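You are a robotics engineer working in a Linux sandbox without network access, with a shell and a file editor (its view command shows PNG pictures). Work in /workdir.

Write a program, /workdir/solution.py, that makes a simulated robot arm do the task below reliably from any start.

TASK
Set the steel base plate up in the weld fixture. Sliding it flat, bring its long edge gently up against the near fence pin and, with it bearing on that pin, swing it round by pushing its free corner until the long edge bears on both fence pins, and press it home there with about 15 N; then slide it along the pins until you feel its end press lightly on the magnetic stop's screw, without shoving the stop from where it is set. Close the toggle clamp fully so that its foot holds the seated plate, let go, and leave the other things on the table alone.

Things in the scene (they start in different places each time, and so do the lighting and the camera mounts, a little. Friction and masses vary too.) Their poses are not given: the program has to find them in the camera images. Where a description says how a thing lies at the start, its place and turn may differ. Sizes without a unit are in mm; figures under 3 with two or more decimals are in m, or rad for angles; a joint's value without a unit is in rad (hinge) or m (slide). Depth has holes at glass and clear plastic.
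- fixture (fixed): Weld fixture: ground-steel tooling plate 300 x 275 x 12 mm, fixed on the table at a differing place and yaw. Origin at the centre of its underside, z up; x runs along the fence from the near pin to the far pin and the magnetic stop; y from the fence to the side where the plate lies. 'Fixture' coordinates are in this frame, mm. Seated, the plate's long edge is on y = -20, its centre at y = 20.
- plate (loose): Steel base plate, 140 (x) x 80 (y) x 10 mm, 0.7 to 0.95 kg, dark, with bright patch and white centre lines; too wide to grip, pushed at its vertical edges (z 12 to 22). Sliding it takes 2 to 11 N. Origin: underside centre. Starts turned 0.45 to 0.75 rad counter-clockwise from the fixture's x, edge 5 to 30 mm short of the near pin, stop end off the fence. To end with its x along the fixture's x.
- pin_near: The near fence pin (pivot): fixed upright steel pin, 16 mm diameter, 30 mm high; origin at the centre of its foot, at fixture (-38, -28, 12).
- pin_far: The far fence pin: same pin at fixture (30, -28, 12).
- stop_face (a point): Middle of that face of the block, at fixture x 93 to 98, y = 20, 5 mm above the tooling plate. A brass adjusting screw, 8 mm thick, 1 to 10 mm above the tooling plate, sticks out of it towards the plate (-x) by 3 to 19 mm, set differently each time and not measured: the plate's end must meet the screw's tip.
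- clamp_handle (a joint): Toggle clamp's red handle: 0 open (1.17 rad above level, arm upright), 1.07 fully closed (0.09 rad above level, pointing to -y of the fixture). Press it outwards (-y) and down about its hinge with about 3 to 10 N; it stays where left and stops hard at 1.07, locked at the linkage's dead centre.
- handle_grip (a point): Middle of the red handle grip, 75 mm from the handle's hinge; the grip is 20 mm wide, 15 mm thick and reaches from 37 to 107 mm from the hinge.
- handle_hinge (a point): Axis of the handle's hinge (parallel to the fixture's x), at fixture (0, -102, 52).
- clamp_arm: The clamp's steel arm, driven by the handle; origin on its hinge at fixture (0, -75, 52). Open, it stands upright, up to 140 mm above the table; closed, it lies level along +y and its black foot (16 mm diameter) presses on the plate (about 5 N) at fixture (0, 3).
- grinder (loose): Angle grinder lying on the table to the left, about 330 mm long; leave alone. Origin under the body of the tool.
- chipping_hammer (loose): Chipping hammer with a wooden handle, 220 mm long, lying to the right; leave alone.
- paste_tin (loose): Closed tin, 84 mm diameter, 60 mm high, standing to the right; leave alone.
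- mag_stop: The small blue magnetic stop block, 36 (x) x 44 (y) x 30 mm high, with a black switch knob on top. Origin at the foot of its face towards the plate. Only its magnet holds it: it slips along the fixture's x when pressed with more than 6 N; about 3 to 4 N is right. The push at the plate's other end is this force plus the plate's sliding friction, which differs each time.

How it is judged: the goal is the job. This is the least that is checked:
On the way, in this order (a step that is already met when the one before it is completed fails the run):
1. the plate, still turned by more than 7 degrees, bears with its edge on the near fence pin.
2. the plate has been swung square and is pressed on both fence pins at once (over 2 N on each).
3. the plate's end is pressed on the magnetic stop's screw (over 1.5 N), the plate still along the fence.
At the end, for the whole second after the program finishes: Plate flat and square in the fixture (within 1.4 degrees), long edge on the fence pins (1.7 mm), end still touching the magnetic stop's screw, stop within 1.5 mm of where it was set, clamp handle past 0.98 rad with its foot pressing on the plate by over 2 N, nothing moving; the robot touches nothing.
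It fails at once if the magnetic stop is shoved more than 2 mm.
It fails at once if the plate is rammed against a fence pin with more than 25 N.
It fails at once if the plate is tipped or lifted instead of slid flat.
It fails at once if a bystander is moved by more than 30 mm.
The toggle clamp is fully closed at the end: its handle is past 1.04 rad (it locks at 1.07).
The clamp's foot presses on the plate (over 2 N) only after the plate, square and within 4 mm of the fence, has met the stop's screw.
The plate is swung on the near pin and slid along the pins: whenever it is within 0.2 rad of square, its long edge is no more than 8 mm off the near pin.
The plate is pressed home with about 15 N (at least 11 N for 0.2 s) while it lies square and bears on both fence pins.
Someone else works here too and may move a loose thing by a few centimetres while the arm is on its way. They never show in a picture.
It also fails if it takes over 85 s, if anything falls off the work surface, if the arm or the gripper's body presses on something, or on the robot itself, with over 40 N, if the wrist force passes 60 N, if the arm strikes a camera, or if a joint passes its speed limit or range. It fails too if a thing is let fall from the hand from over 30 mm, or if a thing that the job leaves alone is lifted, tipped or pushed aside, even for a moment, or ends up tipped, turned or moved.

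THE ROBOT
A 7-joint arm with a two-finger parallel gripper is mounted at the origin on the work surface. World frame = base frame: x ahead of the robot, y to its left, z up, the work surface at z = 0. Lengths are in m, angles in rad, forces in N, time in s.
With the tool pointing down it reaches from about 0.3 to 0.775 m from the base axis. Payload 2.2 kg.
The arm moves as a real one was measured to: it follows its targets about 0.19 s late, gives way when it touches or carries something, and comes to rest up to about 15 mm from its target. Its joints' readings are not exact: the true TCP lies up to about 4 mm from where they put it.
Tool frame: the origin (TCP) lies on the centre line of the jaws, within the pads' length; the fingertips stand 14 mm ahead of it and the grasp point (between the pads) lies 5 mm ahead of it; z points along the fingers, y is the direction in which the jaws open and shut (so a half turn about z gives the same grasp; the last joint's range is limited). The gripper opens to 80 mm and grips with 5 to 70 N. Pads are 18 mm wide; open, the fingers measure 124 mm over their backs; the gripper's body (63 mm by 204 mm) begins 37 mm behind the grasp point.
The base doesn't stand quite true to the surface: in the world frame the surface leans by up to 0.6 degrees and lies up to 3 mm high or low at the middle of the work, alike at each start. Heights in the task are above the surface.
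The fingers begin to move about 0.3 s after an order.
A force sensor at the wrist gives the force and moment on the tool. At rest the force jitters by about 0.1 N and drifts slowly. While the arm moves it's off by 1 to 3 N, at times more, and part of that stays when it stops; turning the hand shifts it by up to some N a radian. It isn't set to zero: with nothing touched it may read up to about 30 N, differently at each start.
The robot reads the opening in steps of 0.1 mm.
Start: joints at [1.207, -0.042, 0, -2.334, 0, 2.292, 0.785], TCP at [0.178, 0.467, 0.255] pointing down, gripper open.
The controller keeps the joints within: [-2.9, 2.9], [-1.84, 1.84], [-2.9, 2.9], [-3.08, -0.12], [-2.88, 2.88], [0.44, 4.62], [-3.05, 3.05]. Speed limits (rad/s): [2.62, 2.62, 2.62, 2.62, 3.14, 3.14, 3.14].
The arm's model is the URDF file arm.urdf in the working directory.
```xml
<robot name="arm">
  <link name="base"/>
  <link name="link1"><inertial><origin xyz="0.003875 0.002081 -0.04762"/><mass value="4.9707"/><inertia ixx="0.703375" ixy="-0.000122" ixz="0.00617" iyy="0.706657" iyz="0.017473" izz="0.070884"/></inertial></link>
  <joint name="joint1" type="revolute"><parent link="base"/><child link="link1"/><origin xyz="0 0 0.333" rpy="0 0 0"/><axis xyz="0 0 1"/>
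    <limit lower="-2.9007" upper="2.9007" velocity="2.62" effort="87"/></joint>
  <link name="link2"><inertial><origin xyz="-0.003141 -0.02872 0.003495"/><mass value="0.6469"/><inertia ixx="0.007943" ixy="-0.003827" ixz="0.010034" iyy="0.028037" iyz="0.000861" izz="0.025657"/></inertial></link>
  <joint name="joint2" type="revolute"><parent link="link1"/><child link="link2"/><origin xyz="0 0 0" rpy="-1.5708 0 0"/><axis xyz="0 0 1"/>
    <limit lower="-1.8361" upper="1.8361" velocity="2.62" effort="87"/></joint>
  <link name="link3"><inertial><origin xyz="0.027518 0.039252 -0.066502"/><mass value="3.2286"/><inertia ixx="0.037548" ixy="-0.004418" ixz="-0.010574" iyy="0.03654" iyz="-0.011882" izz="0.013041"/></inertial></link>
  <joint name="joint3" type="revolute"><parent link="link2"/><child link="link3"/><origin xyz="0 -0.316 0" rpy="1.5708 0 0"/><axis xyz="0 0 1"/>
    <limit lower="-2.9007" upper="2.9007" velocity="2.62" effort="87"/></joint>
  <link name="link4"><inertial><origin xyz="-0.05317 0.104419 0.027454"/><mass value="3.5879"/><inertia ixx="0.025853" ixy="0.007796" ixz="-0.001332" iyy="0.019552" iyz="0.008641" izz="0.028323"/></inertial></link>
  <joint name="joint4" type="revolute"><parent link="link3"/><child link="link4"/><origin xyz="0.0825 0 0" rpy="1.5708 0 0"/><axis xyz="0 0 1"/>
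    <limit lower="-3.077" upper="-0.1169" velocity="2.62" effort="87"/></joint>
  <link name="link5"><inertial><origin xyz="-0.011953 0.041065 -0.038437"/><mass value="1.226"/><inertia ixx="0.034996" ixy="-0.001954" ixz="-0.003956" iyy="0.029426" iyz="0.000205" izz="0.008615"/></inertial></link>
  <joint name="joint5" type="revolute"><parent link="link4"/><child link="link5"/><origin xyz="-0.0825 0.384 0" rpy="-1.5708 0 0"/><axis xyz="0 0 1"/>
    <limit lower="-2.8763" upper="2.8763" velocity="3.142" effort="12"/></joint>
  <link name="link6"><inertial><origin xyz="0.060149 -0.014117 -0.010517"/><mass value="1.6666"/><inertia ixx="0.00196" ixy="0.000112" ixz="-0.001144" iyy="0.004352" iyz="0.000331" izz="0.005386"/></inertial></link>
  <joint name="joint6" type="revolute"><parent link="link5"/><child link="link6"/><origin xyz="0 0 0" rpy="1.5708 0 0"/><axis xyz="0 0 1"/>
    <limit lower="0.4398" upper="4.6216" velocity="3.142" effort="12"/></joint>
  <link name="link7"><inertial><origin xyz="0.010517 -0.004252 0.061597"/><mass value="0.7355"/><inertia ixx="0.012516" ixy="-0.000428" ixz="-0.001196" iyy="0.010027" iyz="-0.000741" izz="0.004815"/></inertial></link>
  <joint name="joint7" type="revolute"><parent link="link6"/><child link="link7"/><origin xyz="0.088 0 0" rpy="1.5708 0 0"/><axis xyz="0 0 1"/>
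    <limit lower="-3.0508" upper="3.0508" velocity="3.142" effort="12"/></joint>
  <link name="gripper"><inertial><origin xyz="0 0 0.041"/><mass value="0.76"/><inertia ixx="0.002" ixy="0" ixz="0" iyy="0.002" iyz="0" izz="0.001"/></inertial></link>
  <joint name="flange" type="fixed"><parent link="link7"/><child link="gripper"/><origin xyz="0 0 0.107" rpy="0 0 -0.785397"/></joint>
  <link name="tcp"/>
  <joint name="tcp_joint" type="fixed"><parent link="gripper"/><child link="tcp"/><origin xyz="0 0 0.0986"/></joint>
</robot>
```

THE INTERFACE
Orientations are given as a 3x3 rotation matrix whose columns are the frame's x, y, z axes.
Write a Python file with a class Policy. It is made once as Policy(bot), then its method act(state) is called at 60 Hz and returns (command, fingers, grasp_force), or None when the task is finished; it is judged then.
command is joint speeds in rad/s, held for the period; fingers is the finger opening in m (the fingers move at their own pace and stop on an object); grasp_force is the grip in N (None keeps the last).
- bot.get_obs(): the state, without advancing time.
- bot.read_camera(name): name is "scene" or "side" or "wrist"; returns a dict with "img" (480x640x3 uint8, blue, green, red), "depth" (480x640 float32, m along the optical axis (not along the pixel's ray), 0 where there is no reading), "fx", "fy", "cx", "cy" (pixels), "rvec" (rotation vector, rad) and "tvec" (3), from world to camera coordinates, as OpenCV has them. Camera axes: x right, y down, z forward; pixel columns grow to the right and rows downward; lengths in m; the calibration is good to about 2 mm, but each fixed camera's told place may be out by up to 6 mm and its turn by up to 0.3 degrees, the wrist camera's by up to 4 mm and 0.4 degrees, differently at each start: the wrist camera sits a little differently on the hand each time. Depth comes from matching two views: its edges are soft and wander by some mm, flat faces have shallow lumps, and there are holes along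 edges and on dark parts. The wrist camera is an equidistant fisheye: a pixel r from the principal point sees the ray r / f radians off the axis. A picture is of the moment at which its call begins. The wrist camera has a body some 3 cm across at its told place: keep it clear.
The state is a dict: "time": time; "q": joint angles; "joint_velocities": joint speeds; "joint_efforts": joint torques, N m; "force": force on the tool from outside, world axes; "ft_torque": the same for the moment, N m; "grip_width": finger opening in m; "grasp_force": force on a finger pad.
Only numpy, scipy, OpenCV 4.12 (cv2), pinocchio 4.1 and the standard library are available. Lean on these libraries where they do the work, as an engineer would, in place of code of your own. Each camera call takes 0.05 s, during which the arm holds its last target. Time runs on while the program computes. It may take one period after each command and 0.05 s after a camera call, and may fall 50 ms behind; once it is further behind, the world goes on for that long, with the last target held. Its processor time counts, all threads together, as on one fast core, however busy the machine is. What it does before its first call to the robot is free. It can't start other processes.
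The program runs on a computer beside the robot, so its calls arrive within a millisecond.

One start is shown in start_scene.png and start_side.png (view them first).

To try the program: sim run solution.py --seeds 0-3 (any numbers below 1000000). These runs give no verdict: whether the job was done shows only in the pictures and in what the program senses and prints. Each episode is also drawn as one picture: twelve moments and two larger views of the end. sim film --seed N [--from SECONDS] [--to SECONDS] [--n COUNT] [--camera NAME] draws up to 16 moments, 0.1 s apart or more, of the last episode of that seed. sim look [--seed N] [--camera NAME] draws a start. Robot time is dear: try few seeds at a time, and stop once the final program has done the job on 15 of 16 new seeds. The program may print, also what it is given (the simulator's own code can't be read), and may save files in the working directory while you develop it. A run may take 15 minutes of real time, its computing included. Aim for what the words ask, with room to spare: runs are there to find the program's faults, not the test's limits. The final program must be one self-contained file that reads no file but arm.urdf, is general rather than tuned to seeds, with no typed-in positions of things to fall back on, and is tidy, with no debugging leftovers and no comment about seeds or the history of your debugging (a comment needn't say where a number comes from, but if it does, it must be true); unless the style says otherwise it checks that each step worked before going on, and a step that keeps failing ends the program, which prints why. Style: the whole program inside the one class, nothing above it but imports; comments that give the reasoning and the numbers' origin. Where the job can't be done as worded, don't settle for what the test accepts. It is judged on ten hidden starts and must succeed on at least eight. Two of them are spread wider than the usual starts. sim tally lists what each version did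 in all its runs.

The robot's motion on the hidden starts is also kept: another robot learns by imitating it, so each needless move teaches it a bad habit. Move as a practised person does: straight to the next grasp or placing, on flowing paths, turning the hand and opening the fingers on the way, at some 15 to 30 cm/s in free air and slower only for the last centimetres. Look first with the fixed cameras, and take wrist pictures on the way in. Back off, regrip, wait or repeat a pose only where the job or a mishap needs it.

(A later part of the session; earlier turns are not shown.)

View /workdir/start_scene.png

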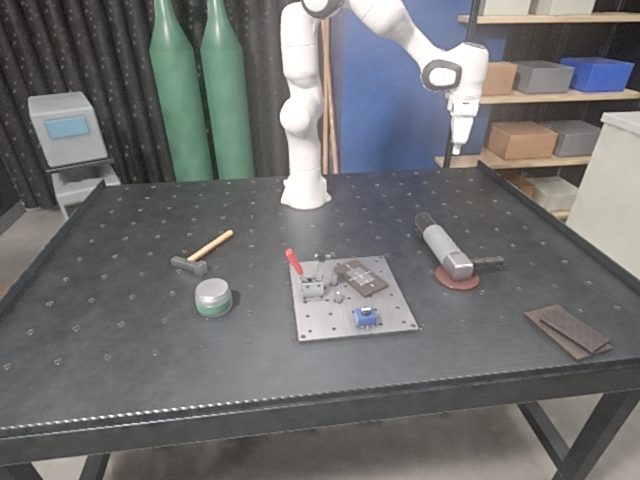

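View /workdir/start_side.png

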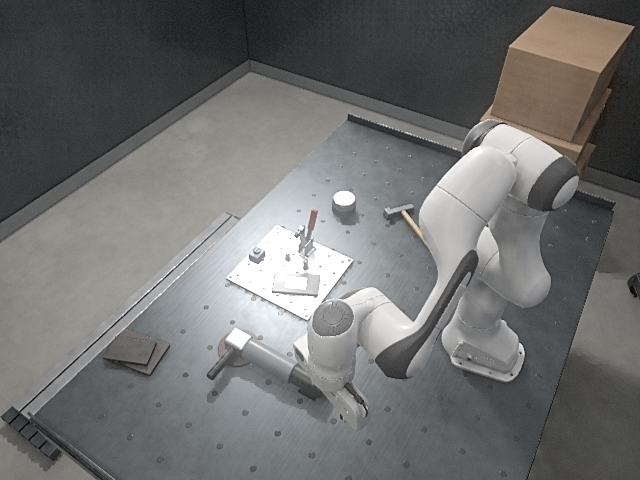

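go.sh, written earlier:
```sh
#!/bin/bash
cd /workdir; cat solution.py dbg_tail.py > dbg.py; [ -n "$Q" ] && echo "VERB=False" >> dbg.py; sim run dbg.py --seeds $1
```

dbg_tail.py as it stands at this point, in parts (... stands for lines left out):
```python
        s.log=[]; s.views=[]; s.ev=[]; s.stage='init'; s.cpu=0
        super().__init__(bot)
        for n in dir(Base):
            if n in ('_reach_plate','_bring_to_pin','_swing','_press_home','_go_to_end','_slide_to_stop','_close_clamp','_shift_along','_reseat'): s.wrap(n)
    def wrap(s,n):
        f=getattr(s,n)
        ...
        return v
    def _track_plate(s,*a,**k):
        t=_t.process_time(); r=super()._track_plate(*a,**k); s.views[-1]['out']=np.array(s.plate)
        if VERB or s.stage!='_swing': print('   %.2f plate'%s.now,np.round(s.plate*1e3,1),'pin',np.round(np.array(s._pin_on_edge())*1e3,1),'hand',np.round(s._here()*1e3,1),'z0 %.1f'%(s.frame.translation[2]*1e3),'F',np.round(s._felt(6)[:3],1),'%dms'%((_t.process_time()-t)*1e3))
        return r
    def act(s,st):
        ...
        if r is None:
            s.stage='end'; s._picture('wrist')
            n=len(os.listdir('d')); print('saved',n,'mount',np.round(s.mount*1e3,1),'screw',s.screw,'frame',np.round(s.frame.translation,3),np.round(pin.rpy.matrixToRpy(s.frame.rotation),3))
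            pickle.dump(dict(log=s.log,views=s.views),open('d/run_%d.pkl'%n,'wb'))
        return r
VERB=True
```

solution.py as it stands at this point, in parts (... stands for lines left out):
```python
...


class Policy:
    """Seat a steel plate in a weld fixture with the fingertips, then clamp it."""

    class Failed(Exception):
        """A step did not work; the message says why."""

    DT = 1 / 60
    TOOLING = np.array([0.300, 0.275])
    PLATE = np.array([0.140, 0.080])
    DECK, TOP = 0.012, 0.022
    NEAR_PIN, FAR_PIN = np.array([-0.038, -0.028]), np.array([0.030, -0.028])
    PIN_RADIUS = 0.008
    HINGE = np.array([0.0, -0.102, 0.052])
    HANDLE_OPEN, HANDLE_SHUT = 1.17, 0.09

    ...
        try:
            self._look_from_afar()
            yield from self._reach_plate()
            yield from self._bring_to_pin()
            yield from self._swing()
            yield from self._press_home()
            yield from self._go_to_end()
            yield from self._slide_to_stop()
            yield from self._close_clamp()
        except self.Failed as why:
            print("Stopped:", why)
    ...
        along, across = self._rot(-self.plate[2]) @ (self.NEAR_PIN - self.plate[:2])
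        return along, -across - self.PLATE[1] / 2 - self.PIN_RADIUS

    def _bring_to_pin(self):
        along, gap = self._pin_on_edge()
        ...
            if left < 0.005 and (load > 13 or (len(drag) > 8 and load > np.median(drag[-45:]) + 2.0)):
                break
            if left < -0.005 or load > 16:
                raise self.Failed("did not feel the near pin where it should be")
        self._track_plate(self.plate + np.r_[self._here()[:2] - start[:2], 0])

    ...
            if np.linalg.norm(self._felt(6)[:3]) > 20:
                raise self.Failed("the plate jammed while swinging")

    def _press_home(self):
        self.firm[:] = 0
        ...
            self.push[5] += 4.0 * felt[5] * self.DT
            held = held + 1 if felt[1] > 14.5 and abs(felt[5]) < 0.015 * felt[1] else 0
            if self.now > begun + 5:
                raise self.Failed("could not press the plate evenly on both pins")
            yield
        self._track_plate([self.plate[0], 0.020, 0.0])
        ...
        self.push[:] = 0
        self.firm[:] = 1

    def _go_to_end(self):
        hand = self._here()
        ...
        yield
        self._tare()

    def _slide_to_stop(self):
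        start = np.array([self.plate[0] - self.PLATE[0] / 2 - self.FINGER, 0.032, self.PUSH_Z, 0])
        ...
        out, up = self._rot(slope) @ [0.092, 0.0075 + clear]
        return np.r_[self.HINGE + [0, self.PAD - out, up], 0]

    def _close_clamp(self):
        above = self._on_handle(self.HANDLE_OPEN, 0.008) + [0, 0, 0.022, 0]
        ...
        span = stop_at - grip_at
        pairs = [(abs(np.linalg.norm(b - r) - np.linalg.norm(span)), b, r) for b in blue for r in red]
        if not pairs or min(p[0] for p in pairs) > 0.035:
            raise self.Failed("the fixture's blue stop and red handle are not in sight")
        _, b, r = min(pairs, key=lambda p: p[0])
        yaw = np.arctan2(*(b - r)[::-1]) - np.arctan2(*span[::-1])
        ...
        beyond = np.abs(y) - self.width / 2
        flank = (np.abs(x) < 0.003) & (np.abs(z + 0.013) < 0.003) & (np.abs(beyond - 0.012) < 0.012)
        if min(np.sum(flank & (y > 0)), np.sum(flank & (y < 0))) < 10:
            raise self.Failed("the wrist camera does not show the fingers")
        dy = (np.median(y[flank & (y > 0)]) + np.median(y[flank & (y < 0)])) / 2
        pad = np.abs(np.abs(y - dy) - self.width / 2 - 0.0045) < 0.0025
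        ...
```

```bash
cd /workdir; cp solution.py v1.py; cat > solution.py <<'E'
import cv2
import numpy as np
import pinocchio as pin
from scipy.optimize import least_squares


class Policy:
    """Seat a steel plate in a weld fixture with the fingertips, then clamp it.

    The hand points down throughout, its jaws along the plate's long edge and
    its camera on the side away from the clamp. Two spread fingertips push the
    plate to the near pin, swing it and press it home without letting go; the
    shut fingers then slide it to the stop and press the clamp's handle down.

    The job is one generator that yields once a control period. It sets goals
    and forces, and _servo turns those into joint speeds. A "hand" pose is
    (x, y, z, turn) of the point between the fingertips and a plate pose is
    (x, y, turn), both in the fixture's frame. Units are m, rad, N and s.
    """

    class Failed(Exception):
        """A step did not work; the message says why."""

    DT = 1 / 60
    TRIES = 3

    # The fixture and the plate, from the task's description.
    TOOLING = np.array([0.300, 0.275])
    PLATE = np.array([0.140, 0.080])
    DECK, TOP = 0.012, 0.022            # heights of the plate's underside and top
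    NEAR_PIN, PIN_RADIUS = np.array([-0.038, -0.028]), 0.008
    SEATED_Y = 0.020
    SCREW_RANGE = (0.074, 0.095)        # stop face at 93 to 98 mm, less 3 to 19 mm of screw
    HINGE = np.array([0.0, -0.102, 0.052])
    HANDLE_OPEN, HANDLE_SHUT = 1.17, 0.09   # above level

    # The hand.
    TIP = 0.014         # fingertips ahead of the TCP
    PAD = 0.009         # half a pad's width
    FINGER = 0.0135     # a fingertip's thickness, as the wrist camera shows it
    LEVER = 0.218       # fingertips to the point the moment is read about (moment / force in a push)

    # Choices.
    SPREAD = 0.060      # opening that puts one finger by the free corner and one past the middle
    PUSH_Z = 0.016      # fingertips 4 mm over the deck, overlapping the plate's edge by 6 mm
    HOP_Z = 0.036       # fingertips well clear of the plate's top
    END_Y = 0.034       # pushing outboard of the plate's middle keeps its front end on the far pin
    PRESS_X = 0.002     # centre of pressure when pressing home: between the pins at -38 and 30 mm

    # The arm behaves like a delayed joint-space plus Cartesian spring and damper with dry
    # friction in the joints. Rounded figures that match its logged joint efforts.
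    JOINT_SPRING = np.array([40.0, 30, 50, 25, 35, 25, 10])
    JOINT_DAMPER = np.array([4.3, 6.3, 5.3, 5.3, 3.3, 2.3, 1.3])
    TOOL_SPRING = np.repeat([400.0, 15.0], 3)
    TOOL_DAMPER = np.repeat([37.0, 2.0], 3)
    JOINT_FRICTION = np.array([0.55, 0.8, 0.6, 0.6, 0.7, 0.65, 0.3])
    ROTOR_INERTIA = 0.1
    DELAY = 0.07
    KP, KI, KD = 0.5, 3.5, 0.08         # outer loop on the pose; low, because of the delay

    def __init__(self, bot):
        cv2.setNumThreads(1)
        self.bot = bot
        self.model = pin.buildModelFromUrdf("arm.urdf")
        self.data = self.model.createData()
        self.tcp = self.model.getFrameId("tcp")

        self.frame = pin.SE3.Identity()     # the fixture in the world
        self.mount = np.zeros(3)            # error of the wrist camera's told place, tool axes
        self.plate = None
        self.screw = self.SCREW_RANGE       # the screw's tip lies between these x
        self.drag = 11.0                    # sliding friction: the most it can be, until felt

        self.readings = []
        self.zero = np.zeros(6)
        self._take(bot.get_obs())

        self.opening = self.SPREAD
        self.goal = self._tips()            # where all moves under way will end, world frame
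        self.moves = []
        self.q_ref = self.q.copy()
        self.target = self.q.copy()         # the arm's own target: the sum of the commands
        self.trim = np.zeros(6)             # integral of the pose error
        self.free_trim = np.zeros(6)        # the same, when last nothing was touched
        self.firm = np.eye(6)               # projects on the directions in which it integrates
        self.push = np.zeros(6)             # wrench to exert on top, fixture axes
        self.rub = np.zeros(7)              # torque that offsets the joints' friction
        self.job = self._job()

    def act(self, state):
        self._take(state)
        try:
            next(self.job)
        except StopIteration:
            return None
        return self._servo(), self.opening, 20.0

    # ---------------------------------------------------------------- the job

    def _job(self):
        try:
            self._look_from_afar()
            yield from self._fly_in()
            yield from self._get_behind_plate()
            yield from self._bring_to_pin()
            yield from self._swing()
            for attempt in range(self.TRIES):
                if attempt:
                    yield from self._return_to_edge()
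                yield from self._press_home()
                yield from self._go_to_end()
                if (yield from self._slide_to_stop()):
                    break
            else:
                raise self.Failed("the plate keeps leaving the fence as it slides")
            yield from self._close_clamp()
        except self.Failed as why:
            print("Stopped:", why)
            yield from self._let_go([0, 0, 0.03, 0], 0.8)
            yield from self._wait(0.6)

    def _by_plate(self, along, across, height):
        """The hand, turned like the plate, at a point given in the plate's frame."""
        return np.r_[self.plate[:2] + self._rot(self.plate[2]) @ [along, across], height, self.plate[2]]

    def _behind_edge(self, gap, height):
        """The hand behind the outer long edge, a little towards the free corner."""
        return self._by_plate(0.008, self.PLATE[1] / 2 + self.PAD + gap, height)

    def _pin_on_edge(self):
        """Where along the plate the near pin stands, and how far off the long edge."""
        along, across = self._rot(-self.plate[2]) @ (self.NEAR_PIN - self.plate[:2])
        return along, -across - self.PLATE[1] / 2 - self.PIN_RADIUS

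    def _best_pivot(self):
        """Where along the plate the pin should first touch it.

        A plate swung on the pin slips back along it by some 35 mm a radian. It
        should come square with the pin 24 mm behind its middle: its end is then
        26 mm past the far pin and 18 mm short of the longest screw.
        """
        return -0.024 - 0.035 * self.plate[2]

    def _fly_in(self):
        """One arc to just above the plate, surveying the fixture on the way.

        The hand turns to the plate only as it descends, so that the fingers
        do not hide the stop in the survey.
        """
        here = self._here()
        over = self._behind_edge(0.012, here[2])
        travel = np.linalg.norm(over[:2] - here[:2]) / 0.19
        self._aim(np.r_[over[:3], 0], travel)
        yield from self._wait(travel - 1.0)
        self._aim(self._behind_edge(0.012, self.HOP_Z), 1.9)
        yield from self._wait(0.4)
        for _ in range(self.TRIES):
            if (yield from self._survey()):
                break
            yield from self._wait(0.1)
        else:
            raise self.Failed("the wrist camera does not show the fixture and the plate")
        self._aim(self._behind_edge(0.012, self.HOP_Z), 1.2)
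        yield from self._wait(0.65)

    def _hover(self):
        """Keep looking at the plate, which may get moved, until the hand is over its place."""
        for _ in range(12):
            if self._find_plate(self._wrist()):
                hover = self._behind_edge(0.012, self.HOP_Z)
                self._aim(hover, self._time_to(hover))
                yield
                miss = self._here() - hover
                if np.linalg.norm(miss[:2]) < 0.005 and miss[2] < 0.025:
                    return
            yield from self._wait(0.3)
        raise self.Failed("the plate is out of sight or does not lie still")

    def _lower(self, hand, duration):
        """Lower the fingertips beside the plate. False if they land on something."""
        self._tare()
        self._aim(hand, duration)
        end = self.now + duration
        while self.now < end:
            yield
            if self._felt(4)[2] > 6:
                return False
        self._tare()
        return True

    def _get_behind_plate(self):
        for _ in range(self.TRIES + 1):
            yield from self._hover()
            along, gap = self._pin_on_edge()
            # A slanted push and the swing together make up for this much misplacement.
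            slack = 0.35 * max(gap, 0) + 0.012 + 0.013 * self.plate[2]
            if along - self._best_pivot() > slack or along + 0.35 * gap < -0.060:
                yield from self._shift_along(along - self._best_pivot())
                continue
            seen = self.plate
            if (yield from self._lower(self._behind_edge(0.008, self.PUSH_Z), 0.75)):
                if self._track_plate(seen) and np.linalg.norm(self.plate[:2] - seen[:2]) < 0.004:
                    yield
                    return
            self._aim(self._here() + [0, 0, 0.04, 0], 0.7)
            yield from self._wait(0.7)
        raise self.Failed("could not get the fingers behind the plate")

    def _shift_along(self, distance):
        """Push the plate lengthwise at one end, if it lies too far along to pivot on the pin."""
        way = np.sign(distance)
        end = -way * (self.PLATE[0] / 2 + self.SPREAD / 2 + self.FINGER)
        clear = end - way * 0.010
        self._aim(self._by_plate(clear, 0, self.HOP_Z), 1.2)
        yield from self._wait(1.0)
        if (yield from self._lower(self._by_plate(clear, 0, self.PUSH_Z), 0.7)):
            duration = (abs(distance) + 0.010) / 0.02
            self._aim(self._by_plate(end + distance, 0, self.PUSH_Z), duration)
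            yield from self._wait(duration + 0.2, limit=16)
            self.plate = self._by_plate(distance, 0, 0)[[0, 1, 3]]
        yield from self._let_go(np.r_[self._rot(self.plate[2]) @ [-way * 0.006, 0], 0.025, 0], 0.6)
        self._aim(self._behind_edge(0.012, self.HOP_Z + 0.015), 1.2)
        yield from self._wait(1.0)

    def _feed(self, start, slant, heading, window, creep, extra, lean=0.0):
        """Slide the plate until it meets something, and press on that with `extra` N.

        The fingers touch the plate at hand pose `start` and push towards
        `heading`, drifting left by `slant`, or leaning right with the share
        `lean` of the push. The obstacle lies within `window` of travel, which
        is covered at the speed `creep`. Friction is sampled by distance, not
        time, so that the load on a stalled plate does not count as friction.
        """
        ahead, left = self._rot(heading).T
        fed = ahead @ (self._fixture(self.goal) - start)[:2]
        drags, sampled = [], 0.001
        while True:
            speed = min(np.interp(fed, [-0.005, -0.002, 0.002, 0.006], [0.025, 0.012, 0.012, 0.025]),
                        np.interp(window[0] - fed, [0, 0.008], [creep, 0.025]))
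            fed += speed * self.DT
            self._aim(start + np.r_[fed * ahead + max(fed, 0) * slant * left, 0, 0], 0.25)
            yield
            load = -ahead @ self._felt(3)[:2]
            moved = ahead @ (self._here() - start)[:2]
            if lean and load > 1.5:
                self._lean(-left, lean * min(load, self.drag))
            if moved > sampled and load > 1.0:
                sampled = moved + 0.00025
                drags.append(load)
                if len(drags) >= 8:
                    self.drag = np.median(drags[-24:])
            if load > self.drag + (extra if moved > window[0] - 0.002 else extra + 2):
                return moved
            if moved > window[1]:
                return None

    def _bring_to_pin(self):
        along, gap = self._pin_on_edge()
        start = self._behind_edge(0.0, self.PUSH_Z)
        # A slant of up to 0.35 stays well inside the pads' friction cone.
        slant = np.clip((along - self._best_pivot()) / max(gap, 0.001), -0.35, 0.35)
        moved = yield from self._feed(start, slant, self.plate[2] - np.pi / 2,
                                      (gap - 0.002, gap + 0.007), creep=0.008, extra=1.5)
        if moved is None or moved < gap - 0.007:
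            raise self.Failed("did not feel the near pin where it should be")
        self._follow_plate(self._pin_on_edge()[0] - slant * moved)

    def _follow_plate(self, along):
        """Update the pose of the plate while it is held between the fingers and the near pin."""
        turn = self._here()[3]
        guess = np.r_[self.NEAR_PIN + self._rot(turn) @ [-along, self.PLATE[1] / 2 + self.PIN_RADIUS], turn]
        if not self._track_plate(guess):
            self.plate = guess
        if abs(self._pin_on_edge()[1]) > 0.006:
            raise self.Failed("the plate is not bearing on the near pin")

    def _swing(self):
        """Turn the hand about the near pin, so that the finger at the free corner swings the plate.

        That finger alone would spin the plate off the pin, so the other stays on
        the edge and the hand leans towards the pin. Turning takes about 0.6 of
        the sliding friction; the rest of the lean bears on the pin. The pads'
        grip meters how far the plate slips along the pin, and the lean grows
        whenever they would slide.
        """
        goal = self._fixture(self.goal)
        angle = first = goal[3]
        lever, depth = self._rot(-angle) @ (goal[:2] - self.NEAR_PIN)
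        along = self._pin_on_edge()[0]
        last = looked = self.now
        while angle > 0.004:
            step = np.interp(angle, [0.01, 0.12, first - 0.08, first], [0.08, 0.3, 0.3, 0.1]) * (self.now - last)
            last = self.now
            slip = np.clip((-0.024 - along) / max(angle, 0.1), 0.015, 0.055) * step
            angle, lever, along = angle - step, lever - slip, along + slip
            self._aim(np.r_[self.NEAR_PIN + self._rot(angle) @ [lever, depth], self.PUSH_Z, angle], 0.25)
            tangent, normal = self._rot(self._here()[3]).T
            shear = abs(tangent @ self._felt(10)[:2])
            self._lean(-normal, min(max(0.9 * self.drag, 3.0, 2.0 * shear), 11.0))
            yield
            self._check_load(20)
            if self.now > looked + 0.7 and angle > 0.12:
                looked = self.now
                self._follow_plate(along - 0.035 * (self._here()[3] - angle))
                along = self._pin_on_edge()[0] + 0.035 * (self.plate[2] - angle)
        self.plate = np.array([self.NEAR_PIN[0] - along, self.SEATED_Y, 0.0])

    def _press_home(self):
        """Press with 15 N or a little more, to allow for friction, and hold it for half a second.

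        A plate that stands still under a push aimed between the pins bears on
        both, so the hand's twist is steered to put the centre of pressure there.
        """
        full = np.clip(12.5 + 0.7 * self.drag, 15.0, 18.0)
        self.firm = np.zeros((6, 6))
        want, held, begun = max(self._felt(6)[1], 0.0), 0, self.now
        while held < 30:
            felt = self._felt(4)
            rise = min(full - want, 14.0 * self.DT)
            want += rise
            twist = felt[5] - (self.PRESS_X - self._here()[0]) * felt[1] - self.PAD * felt[0]
            self.push[1] -= rise + 2.0 * (want - felt[1]) * self.DT
            self.push[2] += 2.0 * (felt[2] - 1.0) * self.DT     # 1 N down: never lift the edge
            self.push[5] += 4.0 * twist * self.DT
            held = held + 1 if felt[1] > full - 1.5 and abs(twist) < 0.012 * felt[1] else 0
            if self.now > begun + 5:
                raise self.Failed("could not press the plate evenly on both pins")
            yield
            self._check_load(24)

    def _go_to_end(self):
        """Hop over the plate's corner to its rear end, shutting the fingers on the way."""
        yield from self._let_go([0, 0.007, 0, 0], 0.45)
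        self.opening = 0.0
        hand = self._fixture(self.goal)
        self._aim([hand[0], hand[1], self.HOP_Z, 0], 0.5)
        yield from self._wait(0.15)
        x = self.plate[0] - self.PLATE[0] / 2 - self.FINGER - 0.011
        self._aim([x, self.END_Y, self.HOP_Z, 0], 1.1)
        yield from self._wait(0.85)
        if not (yield from self._lower([x, self.END_Y, self.PUSH_Z, 0], 0.65)):
            raise self.Failed("the fingers found no room behind the plate's end")
        if not self._track_plate(self.plate) and not self._find_plate(self._wrist()):
            raise self.Failed("lost sight of the plate")
        # The bounds are the error of the camera's idea of the fixture.
        if abs(self.plate[2]) > 0.025 or abs(self.plate[1] - self.SEATED_Y) > 0.004:
            raise self.Failed("the plate was pressed home but does not lie on the fence")
        yield

    def _slide_to_stop(self):
        """Slide the plate on to the screw. True if it is then still on the fence."""
        seated = self.plate
        front = seated[0] + self.PLATE[0] / 2
        start = np.array([seated[0] - self.PLATE[0] / 2 - self.FINGER, self.END_Y, self.PUSH_Z, 0])
        window = (self.screw[0] - front - 0.002, self.screw[1] - front + 0.004)
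        # The load goes on rising by some 0.6 N before the release takes hold: 3.4 N in all.
        moved = yield from self._feed(start, 0.0, 0.0, window, creep=0.004, extra=2.8, lean=0.2)
        if moved is None or moved < window[0] - 0.004:
            raise self.Failed("did not feel the stop's screw where it should be")
        yield from self._let_go([-0.007, 0, 0, 0], 0.4)
        self._aim(self._fixture(self.goal) + [0, 0, self.HOP_Z - self.PUSH_Z, 0], 0.6)
        yield from self._wait(0.1)
        if not self._track_plate(seated + [moved, 0, 0]):
            raise self.Failed("lost sight of the plate")
        yield
        self.screw = (self.plate[0] + self.PLATE[0] / 2,) * 2
        # Compared with the picture taken when it was seated, so that camera errors cancel.
        return self.plate[1] - seated[1] < 0.001 and abs(self.plate[2] - seated[2]) < 0.014

    def _return_to_edge(self):
        """Go back to the long edge and touch it, to press the plate home again."""
        self.opening = self.SPREAD
        yield from self._wait(0.3)
        edge = self.plate[1] + self.PLATE[1] / 2 + self.PAD
        self._aim([self.PRESS_X, edge + 0.010, self.HOP_Z, 0], 1.1)
        yield from self._wait(0.9)
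        if not (yield from self._lower([self.PRESS_X, edge + 0.010, self.PUSH_Z, 0], 0.65)):
            raise self.Failed("the fingers found no room behind the plate's edge")
        self._aim([self.PRESS_X, self.SEATED_Y + self.PLATE[1] / 2 + self.PAD, self.PUSH_Z, 0], 1.0)
        yield from self._wait(1.0, limit=16)
        self.plate = np.array([self.plate[0], self.SEATED_Y, 0.0])

    def _on_handle(self, slope, clear=0.0):
        """The hand with its fingertips' leading edge on the grip's upper face.

        92 mm from the hinge is 15 mm inside the grip's end, and keeps the
        fingers clear of the upright clamp arm.
        """
        out, up = self._rot(slope) @ [0.092, 0.0075 + clear]
        return np.r_[self.HINGE + [0, self.PAD - out, up], 0]

    def _close_clamp(self):
        # The rise leads, so that the hand is over the upright clamp arm before it gets there.
        above = self._on_handle(self.HANDLE_OPEN, 0.008) + [0, 0, 0.022, 0]
        hand = self._fixture(self.goal)
        self._aim([hand[0], hand[1], above[2], 0], 1.0)
        yield from self._wait(0.35)
        self._aim(above, 1.3)
        yield from self._wait(1.0)
        slope = self.HANDLE_OPEN
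        for firmness in (12, 18, 24):
            self._aim(self._on_handle(slope, 0.003), 0.7)
            yield from self._wait(0.45)
            self._tare()
            while slope > self.HANDLE_SHUT - 0.25:
                slope -= np.interp(slope, [0.12, 0.35, 1.0, 1.17], [0.16, 0.8, 0.8, 0.35]) * self.DT
                self._aim(self._on_handle(slope), 0.25)
                yield
                if self._felt(4)[1:3] @ [np.sin(slope), np.cos(slope)] > firmness:
                    break
            yield from self._let_go([0, 0, 0.05, 0], 0.9)
            yield from self._wait(0.45)
            slope = self._handle_slope()
            if slope < self.HANDLE_SHUT + 0.03:
                yield from self._wait(0.3)
                return
        raise self.Failed("the clamp does not close fully")

    # ---------------------------------------------------------------- touch

    def _take(self, state):
        self.now = state["time"]
        self.q = np.array(state["q"])
        self.dq = np.array(state["joint_velocities"])
        self.width = state["grip_width"]
        self.readings = self.readings[-11:] + [np.r_[state["force"], state["ft_torque"]]]

    def _tare(self):
        """Note how things stand with nothing touched."""
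        self.zero = np.mean(self.readings, axis=0)
        self.free_trim = self.trim.copy()

    def _felt(self, count):
        """Wrench on the tool in fixture axes, averaged over `count` readings.

        The level forces are worked out from the moments, which stay quiet while
        the arm moves; the force readings themselves do not.
        """
        wrench = np.mean(self.readings[-count:], axis=0) - self.zero
        force, moment = wrench.reshape(2, 3) @ self.frame.rotation
        return np.r_[-moment[1] / self.LEVER, moment[0] / self.LEVER, force[2], moment]

    def _check_load(self, limit):
        if np.linalg.norm(self._felt(4)[:3]) > limit:
            raise self.Failed(f"something jams: over {limit} N on the fingers")

    def _lean(self, way, force):
        """For this period, hold a force instead of a place along a level direction."""
        axis = np.r_[way, np.zeros(4)]
        self.firm = np.eye(6) - np.outer(axis, axis)
        self.push += axis * 3.0 * (force + axis @ self._felt(4)) * self.DT

    def _let_go(self, away, duration):
        """Start moving `away` while shedding the load that the servo has built up."""
        self._aim(self._here() + away, duration)
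        self.firm = np.zeros((6, 6))
        for left in range(15, 0, -1):
            self.push -= self.push / left
            self.trim -= (self.trim - self.free_trim) / left
            yield
        self.firm = np.eye(6)

    # ---------------------------------------------------------------- motion

    @staticmethod
    def _rot(angle):
        c, s = np.cos(angle), np.sin(angle)
        return np.array([[c, -s], [s, c]])

    def _fk(self, q):
        pin.framesForwardKinematics(self.model, self.data, q)
        return self.data.oMf[self.tcp].copy()

    def _tips(self):
        """The fingertips' place and the tool's yaw in the world."""
        tool = self._fk(self.q)
        return np.r_[tool.act(np.array([0, 0, self.TIP])), np.arctan2(tool.rotation[1, 0], tool.rotation[0, 0])]

    def _square_yaw(self):
        """The tool's yaw at turn 0: jaws along the fence, camera on the fixture's +y side."""
        return pin.rpy.matrixToRpy(self.frame.rotation)[2] + np.pi / 2

    def _world(self, hand):
        return np.r_[self.frame.act(np.array(hand[:3], float)), hand[3] + self._square_yaw()]

    def _fixture(self, tips):
        turn = (tips[3] - self._square_yaw() + np.pi) % (2 * np.pi) - np.pi
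        return np.r_[self.frame.actInv(tips[:3]), turn]

    def _here(self):
        return self._fixture(self._tips())

    def _aim(self, hand, duration):
        """Add a minimum-jerk move from the last goal to this one. Overlapping moves blend."""
        goal = self._world(hand)
        self.moves.append((self.now, duration, goal - self.goal))
        self.goal = goal

    def _time_to(self, hand):
        """An unhurried duration for a correction of the goal."""
        step = self._world(hand) - self.goal
        return max(0.5, np.linalg.norm(step[:3]) / 0.07, abs(step[3]) / 0.5)

    def _wait(self, duration, limit=np.inf):
        end = self.now + duration
        while self.now < end:
            yield
            self._check_load(limit)

    def _reference(self, time):
        """Place, speed and acceleration of the sum of the moves under way."""
        place, speed, accel = self.goal.copy(), np.zeros(4), np.zeros(4)
        for begin, span, step in self.moves:
            u = min(max((time - begin) / span, 0.0), 1.0)
            place -= step * (1 - u ** 3 * (10 - 15 * u + 6 * u * u))
            speed += step * (30 * (u * (1 - u)) ** 2 / span)
            accel += step * (60 * u * (1 - u) * (1 - 2 * u) / span ** 2)
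        return place, speed, accel

    def _error(self, place, q):
        tool = self._fk(q)
        upright = pin.rpy.rpyToMatrix(np.pi, 0, place[3])
        return np.r_[place[:3] - tool.act(np.array([0, 0, self.TIP])), pin.log3(upright @ tool.rotation.T)]

    def _servo(self):
        """Joint speeds that keep the fingertips on the reference.

        The arm is a soft spring round its target, so the target is set ahead of
        the wanted joint angles by the stretch that yields the needed torque.
        """
        self.moves = [move for move in self.moves if self.now - self.DELAY < move[0] + move[1]]
        place, speed, accel = self._reference(self.now + self.DT)
        at_tcp = pin.computeFrameJacobian(self.model, self.data, self.q_ref, self.tcp, pin.LOCAL_WORLD_ALIGNED)
        jac = at_tcp.copy()
        jac[:3] += pin.skew(np.array([0, 0, self.TIP])) @ at_tcp[3:]
        # Joint 3 is left where it starts, which keeps the elbow up and the solution unique.
        inverse = np.insert(np.linalg.inv(np.delete(jac, 2, axis=1)), 2, 0, axis=0)
        for _ in range(2):
            self.q_ref += inverse @ self._error(place, self.q_ref)
        dq, ddq = (inverse @ np.insert(rate, 3, [0, 0]) for rate in (speed, accel))

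        # The arm can only be where it was told to be DELAY ago.
        due, pace, _ = self._reference(self.now - self.DELAY)
        error = self._error(due, self.q)
        lag = np.insert(pace, 3, [0, 0]) - jac @ self.dq
        axes = np.kron(np.eye(2), self.frame.rotation)
        most = np.repeat([0.03, 0.1], 3)
        self.trim = np.clip(self.trim + self.KI * self.DT * axes @ self.firm @ axes.T @ error, -most, most)

        give = np.linalg.inv(np.diag(self.JOINT_SPRING) + at_tcp.T * self.TOOL_SPRING @ at_tcp)
        damping = np.diag(self.JOINT_DAMPER) + at_tcp.T * self.TOOL_DAMPER @ at_tcp
        inertia = pin.crba(self.model, self.data, self.q_ref) + self.ROTOR_INERTIA * np.eye(7)
        wrench = np.linalg.solve(jac @ give @ jac.T, self.trim + self.KP * error + self.KD * lag) + axes @ self.push
        self.rub += 0.25 * (self.JOINT_FRICTION * np.tanh(dq / 0.006) - self.rub)
        target = self.q_ref + give @ (inertia @ ddq + damping @ dq + self.rub + jac.T @ wrench)

        # Catching up is capped so that the pause for a picture is made good over several periods.
        catch_up = 0.7 * ((target - self.target) / self.DT - dq)
        catch_up /= max(1.0, np.abs(catch_up).max() / 0.8)
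        command = np.clip(dq + catch_up, -2.0, 2.0)
        self.target += command * self.DT
        return command

    # ---------------------------------------------------------------- sight

    def _picture(self, name):
        view = dict(self.bot.read_camera(name))
        view["K"] = np.array([[view["fx"], 0, view["cx"]], [0, view["fy"], view["cy"]], [0, 0, 1]])
        view["pose"] = pin.SE3(cv2.Rodrigues(np.array(view["rvec"], float))[0],
                               np.array(view["tvec"], float).ravel()).inverse()
        view["fisheye"] = name == "wrist"
        view["grey"] = cv2.cvtColor(view["img"], cv2.COLOR_BGR2GRAY).astype(np.float32)
        return view

    def _wrist(self):
        view = self._picture("wrist")
        view["pose"].translation -= self._fk(self.q).rotation @ self.mount
        return view

    @staticmethod
    def _points(view, mask):
        """World points of the masked pixels."""
        rows, cols = np.nonzero(mask & (view["depth"] > 0))
        if len(rows) == 0:
            return np.zeros((0, 3))
        undistort = cv2.fisheye.undistortPoints if view["fisheye"] else cv2.undistortPoints
        rays = undistort(np.c_[cols, rows][:, None].astype(float), view["K"], np.zeros(4))[:, 0]
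        points = np.c_[rays, np.ones(len(rays))] * view["depth"][rows, cols, None]
        return points @ view["pose"].rotation.T + view["pose"].translation

    def _probe(self, view, spots, layer="grey"):
        """Look towards a 2-D array of fixture points: the shade seen and the point hit (NaN if none)."""
        eye = self.frame.actInv(view["pose"])
        local = (spots - eye.translation) @ eye.rotation
        if view["fisheye"]:
            off_axis = np.hypot(local[..., 0], local[..., 1]) + 1e-12
            scale = np.arctan2(off_axis, local[..., 2]) / off_axis
        else:
            scale = 1 / local[..., 2]
        u = (local[..., 0] * scale * view["fx"] + view["cx"]).astype(np.float32)
        v = (local[..., 1] * scale * view["fy"] + view["cy"]).astype(np.float32)
        shade = cv2.remap(view[layer], u, v, cv2.INTER_LINEAR, borderMode=cv2.BORDER_REPLICATE)
        depth = cv2.remap(view["depth"], u, v, cv2.INTER_NEAREST)
        depth[depth <= 0] = np.nan
        return shade, eye.translation + (spots - eye.translation) * (depth / local[..., 2])[..., None]

    @staticmethod
    def _grid(centre, radius, cell, height):
        ticks = np.arange(-round(radius / cell), round(radius / cell) + 1) * cell
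        x, y = np.meshgrid(centre[0] + ticks, centre[1] + ticks)
        return np.dstack([x, y, np.full_like(x, height)])

    def _match(self, evidence, size, height, guess, shift, turn):
        """Search for a rectangle within `shift` and `turn` of `guess`.

        evidence(grid) is positive on the thing, negative off it and 0 where
        unknown. Returns the best pose and how well the visible outline agrees, up to 1.
        """
        cell = size[0] / 70
        band = 4 * cell
        half = round((np.linalg.norm(size) / 2 + 1.5 * band) / cell)
        grid = self._grid(guess, half * cell + shift, cell, height)
        field = evidence(grid).astype(np.float32)
        corners = np.array([[1, 1], [-1, 1], [-1, -1], [1, -1]])
        best = (-np.inf,)
        for angle in guess[2] + np.linspace(-turn, turn, 2 * round(turn / 0.035) + 1):
            stencil = np.zeros((2 * half + 1, 2 * half + 1), np.float32)
            for grow, value in ((band, -1), (0, 1), (-band, 0)):
                outline = (corners * (size / 2 + grow)) @ self._rot(angle).T / cell + half
                cv2.fillConvexPoly(stencil, np.round(outline * 16).astype(np.int32), value, shift=4)
            _, score, _, (col, row) = cv2.minMaxLoc(cv2.matchTemplate(field, stencil, cv2.TM_CCORR))
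            if score > best[0]:
                best = (score, row, col, angle, stencil)
        score, row, col, angle, stencil = best
        seen = np.abs(field[row:row + len(stencil), col:col + len(stencil)] * stencil).sum()
        return np.r_[grid[row + half, col + half, :2], angle], score / max(seen, 0.1 * np.abs(stencil).sum())

    def _step_up(self, view, low, high):
        """Evidence from depth, which no lighting upsets, for a slab between two heights."""
        def evidence(grid):
            height = self._probe(view, grid)[1][..., 2]
            field = np.clip(1.5 * (2 * height - low - high) / (high - low), -1, 1)
            return np.where(height < high + 0.005, field, 0)
        return evidence

    def _refine(self, view, pose, is_plate):
        """Fit the plate's or the tooling plate's pose to the picture, whose edges are sharper than depth's.

        The tooling plate is bright up to its top edges. The plate is dark, sides
        included, so a side facing the camera ends at its foot; it also has white
        centre lines. Returns None if too little is visible.
        """
        size, top = (self.PLATE, self.TOP) if is_plate else (self.TOOLING, self.DECK)
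        spots, normals, is_line = [], [], []
        for across, along, width, length in zip(np.eye(2), np.eye(2)[::-1], size, size[::-1]):
            ticks = np.outer(np.linspace(-0.47, 0.47, round(70 * length / size[0])) * length, along)
            for side in (-1, 1, 0) if is_plate else (-1, 1):
                spots += list(ticks + side * across * width / 2 if side else 0.85 * ticks)
                normals += [across * (side or 1)] * len(ticks)
                is_line += [side == 0] * len(ticks)
        spots, normals, is_line = np.array(spots), np.array(normals), np.array(is_line)
        eye = self.frame.actInv(view["pose"].translation)
        for search in (0.008, 0.0015):
            at = spots @ self._rot(pose[2]).T + pose[:2]
            out = normals @ self._rot(pose[2]).T
            facing = (np.sum((eye[:2] - at) * out, axis=1) > 0) & ~is_line
            # Profiles across the outline, in steps of 0.25 mm with 8 spare steps at each end.
            offsets = np.arange(-search - 0.002, search + 0.002, 0.00025)
            heights = np.repeat(np.where(facing, self.DECK, top)[:, None], len(offsets), axis=1)
            shade, hit = self._probe(view, np.dstack([at[:, None] + offsets[:, None] * out[:, None], heights]))
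            shade = cv2.GaussianBlur(np.log(shade + 10), (7, 1), 1.2)
            step = (shade[:, 10:-6] - shade[:, 6:-10]) * (1 if is_plate else -1)
            ridge = shade[:, 8:-8] - np.maximum(shade[:, 1:-15], shade[:, 15:-1])
            response = np.where(is_line[:, None], ridge, step)
            unhidden = (np.mean(np.isnan(hit[..., 2]), axis=1) < 0.4) & ~np.any(hit[..., 2] > top + 0.006, axis=1)
            good = unhidden & (response.max(axis=1) > 0.08)
            if min(np.abs(normals[good]).sum(axis=0)) < 4:
                return None
            found = (at + out * offsets[8 + response.argmax(axis=1), None])[good]

            def misfit_mm(p):
                return 1e3 * np.sum(((found - p[:2]) @ self._rot(p[2]) - spots[good]) * normals[good], axis=1)
            pose = least_squares(misfit_mm, pose, loss="cauchy", f_scale=200 * search,
                                 x_scale=[1, 1, 10], max_nfev=12).x
        return pose

    def _shift_frame(self, pose):
        self.frame = self.frame * pin.SE3(pin.rpy.rpyToMatrix(0, 0, pose[2]), np.r_[pose[:2], 0])

    def _blobs(self, view, hues, low, high):
        """Where things of the given hues lie, within reach and between two heights."""
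        hue, saturation, value = cv2.split(cv2.cvtColor(view["img"], cv2.COLOR_BGR2HSV))
        mask = np.isin(hue, hues) & (saturation > 60) & (value > 35)
        count, labels, stats, _ = cv2.connectedComponentsWithStats(mask.astype(np.uint8))
        for label in range(1, count):
            if 15 < stats[label, cv2.CC_STAT_AREA] < 1500:
                points = self._points(view, labels == label)
                if len(points) > 8:
                    middle = np.median(points, axis=0)
                    if low < middle[2] < high and middle[0] > 0 and np.linalg.norm(middle[:2]) < 0.95:
                        yield middle[:2]

    def _look_from_afar(self):
        """Place the fixture and the plate to about a centimetre with the fixed cameras.

        The blue stop and the red grip give a first pose; the bright tooling
        plate's outline improves it.
        """
        views = [self._picture("scene"), self._picture("side")]
        stop, grip = np.array([0.113, 0.020]), np.array([0.0, -0.131])   # their middles on the fixture
        blue = [b for view in views for b in self._blobs(view, np.r_[99:128], 0.015, 0.06)]
        red = [r for view in views for r in self._blobs(view, np.r_[0:8, 171:180], 0.085, 0.165)]
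        pairs = [(abs(np.linalg.norm(b - r) - np.linalg.norm(stop - grip)), b, r) for b in blue for r in red]
        misfit, b, r = min(pairs, key=lambda pair: pair[0], default=(np.inf, None, None))
        if misfit > 0.035:
            raise self.Failed("the fixture's blue stop and red handle are not in sight")
        yaw = np.arctan2(*(b - r)[::-1]) - np.arctan2(*(stop - grip)[::-1])
        self._shift_frame(np.r_[(b + r - self._rot(yaw) @ (stop + grip)) / 2, yaw])

        def brightness(grid):
            shades = [np.log(self._probe(view, grid)[0] + 10) for view in views]
            return sum(shade - np.median(shade) for shade in shades)
        self._shift_frame(self._match(brightness, self.TOOLING, self.DECK, np.zeros(3), 0.03, 0.18)[0])
        # The plate starts on the open side of the near pin, turned by about 0.6 rad.
        self.plate = self._match(lambda grid: -brightness(grid), self.PLATE, self.TOP,
                                 np.r_[self.NEAR_PIN + [0, 0.07], 0.6], 0.06, 0.35)[0]
        self._find_fingers()
        self._take(self.bot.get_obs())

    def _find_fingers(self):
        """Measure the wrist camera's mounting error against the fingers, whose place on the tool is known.

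        The error may be 4 mm, as much as the fingertips' clearance over the deck.
        """
        view, tool = self._picture("wrist"), self._fk(self.q)
        near = view["depth"] < 0.125
        near[:, ::2] = False
        x, y, z = ((self._points(view, near) - tool.translation) @ tool.rotation).T
        # The fingers' sloping inner flanks, just behind the pads, mirror each other.
        flank = (np.abs(x) < 0.003) & (np.abs(z + 0.013) < 0.003) & (np.abs(np.abs(y) - self.width / 2 - 0.012) < 0.012)
        if min(np.sum(flank & (y > 0)), np.sum(flank & (y < 0))) < 10:
            raise self.Failed("the wrist camera does not show the fingers")
        dy = (np.median(y[flank & (y > 0)]) + np.median(y[flank & (y < 0)])) / 2
        # The pads' rear faces lie 4 mm behind the TCP and their sides 8.5 mm from the centre line.
        pad = np.abs(np.abs(y - dy) - self.width / 2 - 0.0045) < 0.0025
        dz = np.median(z[pad & (np.abs(x) < 0.003) & (np.abs(z + 0.004) < 0.007)]) + 0.004
        dx = np.median(x[pad & (np.abs(z - dz - 0.002) < 0.003) & (x > 0)]) - 0.0085
        self.mount = np.array([dx, dy, dz])

    def _survey(self):
        """Place the fixture, the screw and the plate from one wrist picture. True if that worked."""
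        view = self._wrist()
        hit = self._probe(view, self._grid([0, 0], 0.12, 0.004, self.DECK))[1].reshape(-1, 3)
        hit = hit[np.abs(hit[:, 2] - self.DECK) < 0.02]
        if len(hit) < 500:
            return False
        # The deck is the lower and larger of the two levels in view.
        basis = np.c_[hit[:, :2], np.ones(len(hit))]
        plane = np.array([0, 0, np.percentile(hit[:, 2], 35)])
        for slack in (0.004, 0.003, 0.002, 0.0015):
            flat = np.abs(basis @ plane - hit[:, 2]) < slack
            plane = np.linalg.lstsq(basis[flat], hit[flat, 2], rcond=None)[0]
        self.frame = self.frame * pin.SE3(pin.rpy.rpyToMatrix(plane[1], -plane[0], 0),
                                          np.array([0, 0, plane[2] - self.DECK]))
        pose, fit = self._match(self._step_up(view, 0.0, self.DECK), self.TOOLING, self.DECK, np.zeros(3), 0.03, 0.1)
        pose = self._refine(view, pose, is_plate=False) if fit > 0.6 else None
        if pose is None:
            return False
        self._shift_frame(pose)
        yield
        self._find_screw(view)
        return self._find_plate(view, anchor=False)

    def _find_screw(self, view):
        """Narrow down where the brass screw ends, to shorten the slow feel for it."""
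        # From the plate's side, the tip's lower rim is the first brass in sight.
        grid = self._grid([0.085, self.SEATED_Y], 0.018, 0.0005, self.DECK + 0.002)
        colour, hit = self._probe(view, grid, "img")
        lane = np.abs(grid[..., 1] - self.SEATED_Y) < 0.008
        brass = lane & (cv2.inRange(cv2.cvtColor(colour, cv2.COLOR_BGR2HSV), (8, 70, 40), (35, 255, 255)) > 0)
        hidden = np.mean(~(hit[lane, 2] < 0.06)) > 0.1
        if brass.sum() > 20 and not hidden:
            tip = np.percentile(grid[brass, 0], 3)
            self.screw = (tip - 0.002, tip + 0.003)

    def _find_plate(self, view, anchor=True):
        """Find the plate even if it has been moved by some centimetres. True if found."""
        before = self.plate
        pose, fit = self._match(self._step_up(view, self.DECK, self.TOP), self.PLATE, self.TOP, before, 0.06, 0.42)
        if fit < 0.6 or not self._track_plate(pose, view):
            return False
        # Seeming to creep as the hand comes down is the error of the arm and the camera,
        # which holds for the fixture too.
        creep = self.plate - before
        if anchor and np.linalg.norm(creep[:2]) < 0.003 and abs(creep[2]) < 0.015:
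            self._shift_frame([*creep[:2], 0])
            self.plate[:2] = before[:2]
        return True

    def _track_plate(self, guess, view=None):
        """Measure the plate's pose from a guess good to some mm, and the deck's height. True if seen."""
        view = view or self._wrist()
        pose = self._refine(view, guess, is_plate=True)
        if pose is None:
            return False
        self.plate = pose
        hit = self._probe(view, self._grid(pose, 0.06, 0.004, self.TOP))[1]
        inside = np.all(np.abs((hit[..., :2] - pose[:2]) @ self._rot(pose[2])) < self.PLATE / 2 - 0.006, axis=2)
        rise = hit[inside, 2] - self.TOP
        rise = rise[np.abs(rise) < 0.005]
        if len(rise) > 20:
            self.frame.translation[2] += np.median(rise)
        return True

    def _handle_slope(self):
        """The angle of the red grip's upper face above level."""
        view = self._wrist()
        hue, saturation, _ = cv2.split(cv2.cvtColor(view["img"], cv2.COLOR_BGR2HSV))
        red = ((hue < 10) | (hue > 168)) & (saturation > 50)
        points = self._points(view, cv2.erode(red.astype(np.uint8), np.ones((13, 13))) > 0)
        x, y, z = ((points - self.frame.translation) @ self.frame.rotation - self.HINGE).T
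        grip = (np.abs(x) < 0.012) & (np.abs(np.hypot(y, z) - 0.072) < 0.03) & (y < 0) & (z > 0)
        if grip.sum() < 200:
            raise self.Failed("the clamp's handle is not in sight")
        return np.arctan(np.polyfit(-y[grip], z[grip], 1)[0])
E
cat > dbg_tail.py <<'E'


import pickle, os, time as _t, traceback
Base = Policy
class Policy(Base):
    def __init__(s, bot):
        s.log=[]; s.views=[]; s.stage='init'; s.cmd=np.zeros(7)
        super().__init__(bot)
        for n in ('_fly_in','_get_behind_plate','_bring_to_pin','_swing','_press_home','_go_to_end','_slide_to_stop','_close_clamp','_shift_along','_return_to_edge'): s.wrap(n)
    def wrap(s,n):
        f=getattr(s,n)
        def g(*a,**k):
            s.stage=n
            if VERB or n in('_shift_along','_return_to_edge'): print('%.2f'%s.now,n,np.round(s._here()*1e3,1),'drag %.1f'%s.drag,np.round(np.array(s.screw)*1e3,1))
            return (yield from f(*a,**k))
        setattr(s,n,g)
    def _picture(s,name):
        v=super()._picture(name)
        s.views.append(dict(name=name,t=s.now,q=s.q.copy(),width=s.width,frame=s.frame.homogeneous.copy(),plate=None if s.plate is None else np.array(s.plate),mount=s.mount.copy(),stage=s.stage,screw=s.screw,
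            raw={k:v[k] for k in('img','depth','fx','fy','cx','cy','rvec','tvec')}))
        return v
    def _handle_slope(s):
        r=super()._handle_slope(); s.views[-1]['slope']=r; print('   handle slope %.3f'%r); return r
    def _track_plate(s,*a,**k):
        r=super()._track_plate(*a,**k); s.views[-1]['out']=np.array(s.plate)
        if VERB or not r: print('   %.2f plate'%s.now,r,np.round(s.plate*1e3,1),'pin',np.round(np.array(s._pin_on_edge())*1e3,1),'hand',np.round(s._here()*1e3,1),'z0 %.1f'%(s.frame.translation[2]*1e3),'F',np.round(s._felt(6)[:3],1))
        return r
    def act(s,st):
        try: r=super().act(st)
        except Exception: print(traceback.format_exc()); r=None
        s.log.append(dict(t=s.now,stage=s.stage,q=s.q,here=s._here(),ref=s._fixture(s._reference(s.now-s.DELAY)[0]),raw=s.readings[-1],felt=s._felt(1),trim=s.trim.copy(),push=s.push.copy(),cmd=np.zeros(7) if r is None else r[0],v=st['joint_velocities'],tau=st['joint_efforts'],R=s.frame.rotation.copy(),w=s.width,drag=s.drag))
        if r is None:
            s.stage='end'
            for c in('wrist','scene','side'): s._picture(c)
            n=len(os.listdir('d')); print('saved',n,'mount',np.round(s.mount*1e3,1),'frame',np.round(s.frame.translation,3),np.round(pin.rpy.matrixToRpy(s.frame.rotation),3))
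            pickle.dump(dict(log=s.log,views=s.views),open('d/run_%d.pkl'%n,'wb'))
        return r
VERB=True
E
./go.sh 1; python3 pl.py 5 3.5
```

View /workdir/pics/p.png

```text
seed 1: ran (11.77 s)
  peaks (forces smoothed over 0.04 s; joint_speed as a share of its limit): {'wrist_N': 1.14, 'joint_speed': 0.39}
  printed:
    0.15 _fly_in [-277.1  566.7  239.7 -581.5] drag 11.0 [74. 95.]
       2.37 plate True [-49.2  46.1 574.2] pin [-30.9  20.3] hand [-75.4 129.8 224.2 -18.8] z0 4.2 F [ 0.  -0.6 -1.2]
    3.02 _get_behind_plate [-67.9  98.2 117.4 334.9] drag 11.0 [91. 96.]
       3.02 plate True [-49.7  48.4 575.1] pin [-31.8  22.4] hand [-67.8  98.1 118.2 334.9] z0 3.3 F [ 0.  -0.4 -1.8]
       3.38 plate True [-49.1  46.8 573.8] pin [-31.3  20.9] hand [-75.3  98.8  59.  508.6] z0 3.1 F [ 0.  -0.5 -3.1]
       4.20 plate False [-49.2  46.1 573.8] pin [-30.8  20.3] hand [-73.2  98.6  16.  575.2] z0 3.1 F [-0.  -0.   0.1]
       4.90 plate True [-49.2  46.  575.4] pin [-30.9  20.2] hand [-71.9  98.   56.8 575.2] z0 3.1 F [-0.1  0.   1.2]
       5.72 plate False [-49.2  46.1 575.4] pin [-31.   20.2] hand [-74.5  98.2  15.6 576. ] z0 3.1 F [-0.  -0.  -0.2]
       6.43 plate True [-49.2  46.1 575.9] pin [-30.9  20.2] hand [-73.2  97.7  56.6 576.6] z0 3.0 F [-0.1  0.   0.9]
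       7.25 plate False [-49.2  46.1 575.9] pin [-31.   20.2] hand [-74.3  99.3  15.6 574.9] z0 3.0 F [-0.  -0.  -0.3]
       7.95 plate True [-49.2  46.1 576. ] pin [-31.   20.2] hand [-72.9  98.4  56.4 574.6] z0 3.0 F [-0.1  0.   1.1]
       8.77 plate False [-49.2  46.1 576. ] pin [-31.   20.2] hand [-74.2  99.9  15.6 575.8] z0 3.0 F [-0.  0.  0.]
    Stopped: could not get the fingers behind the plate
    saved 5 mount [-1.9 -2.7 -0.3] frame [ 0.574 -0.029  0.003] [-0.018 -0.007  0.23 ]
seed 1 drawn, picture: /workdir/pics/film_6_1.png
1 run
```

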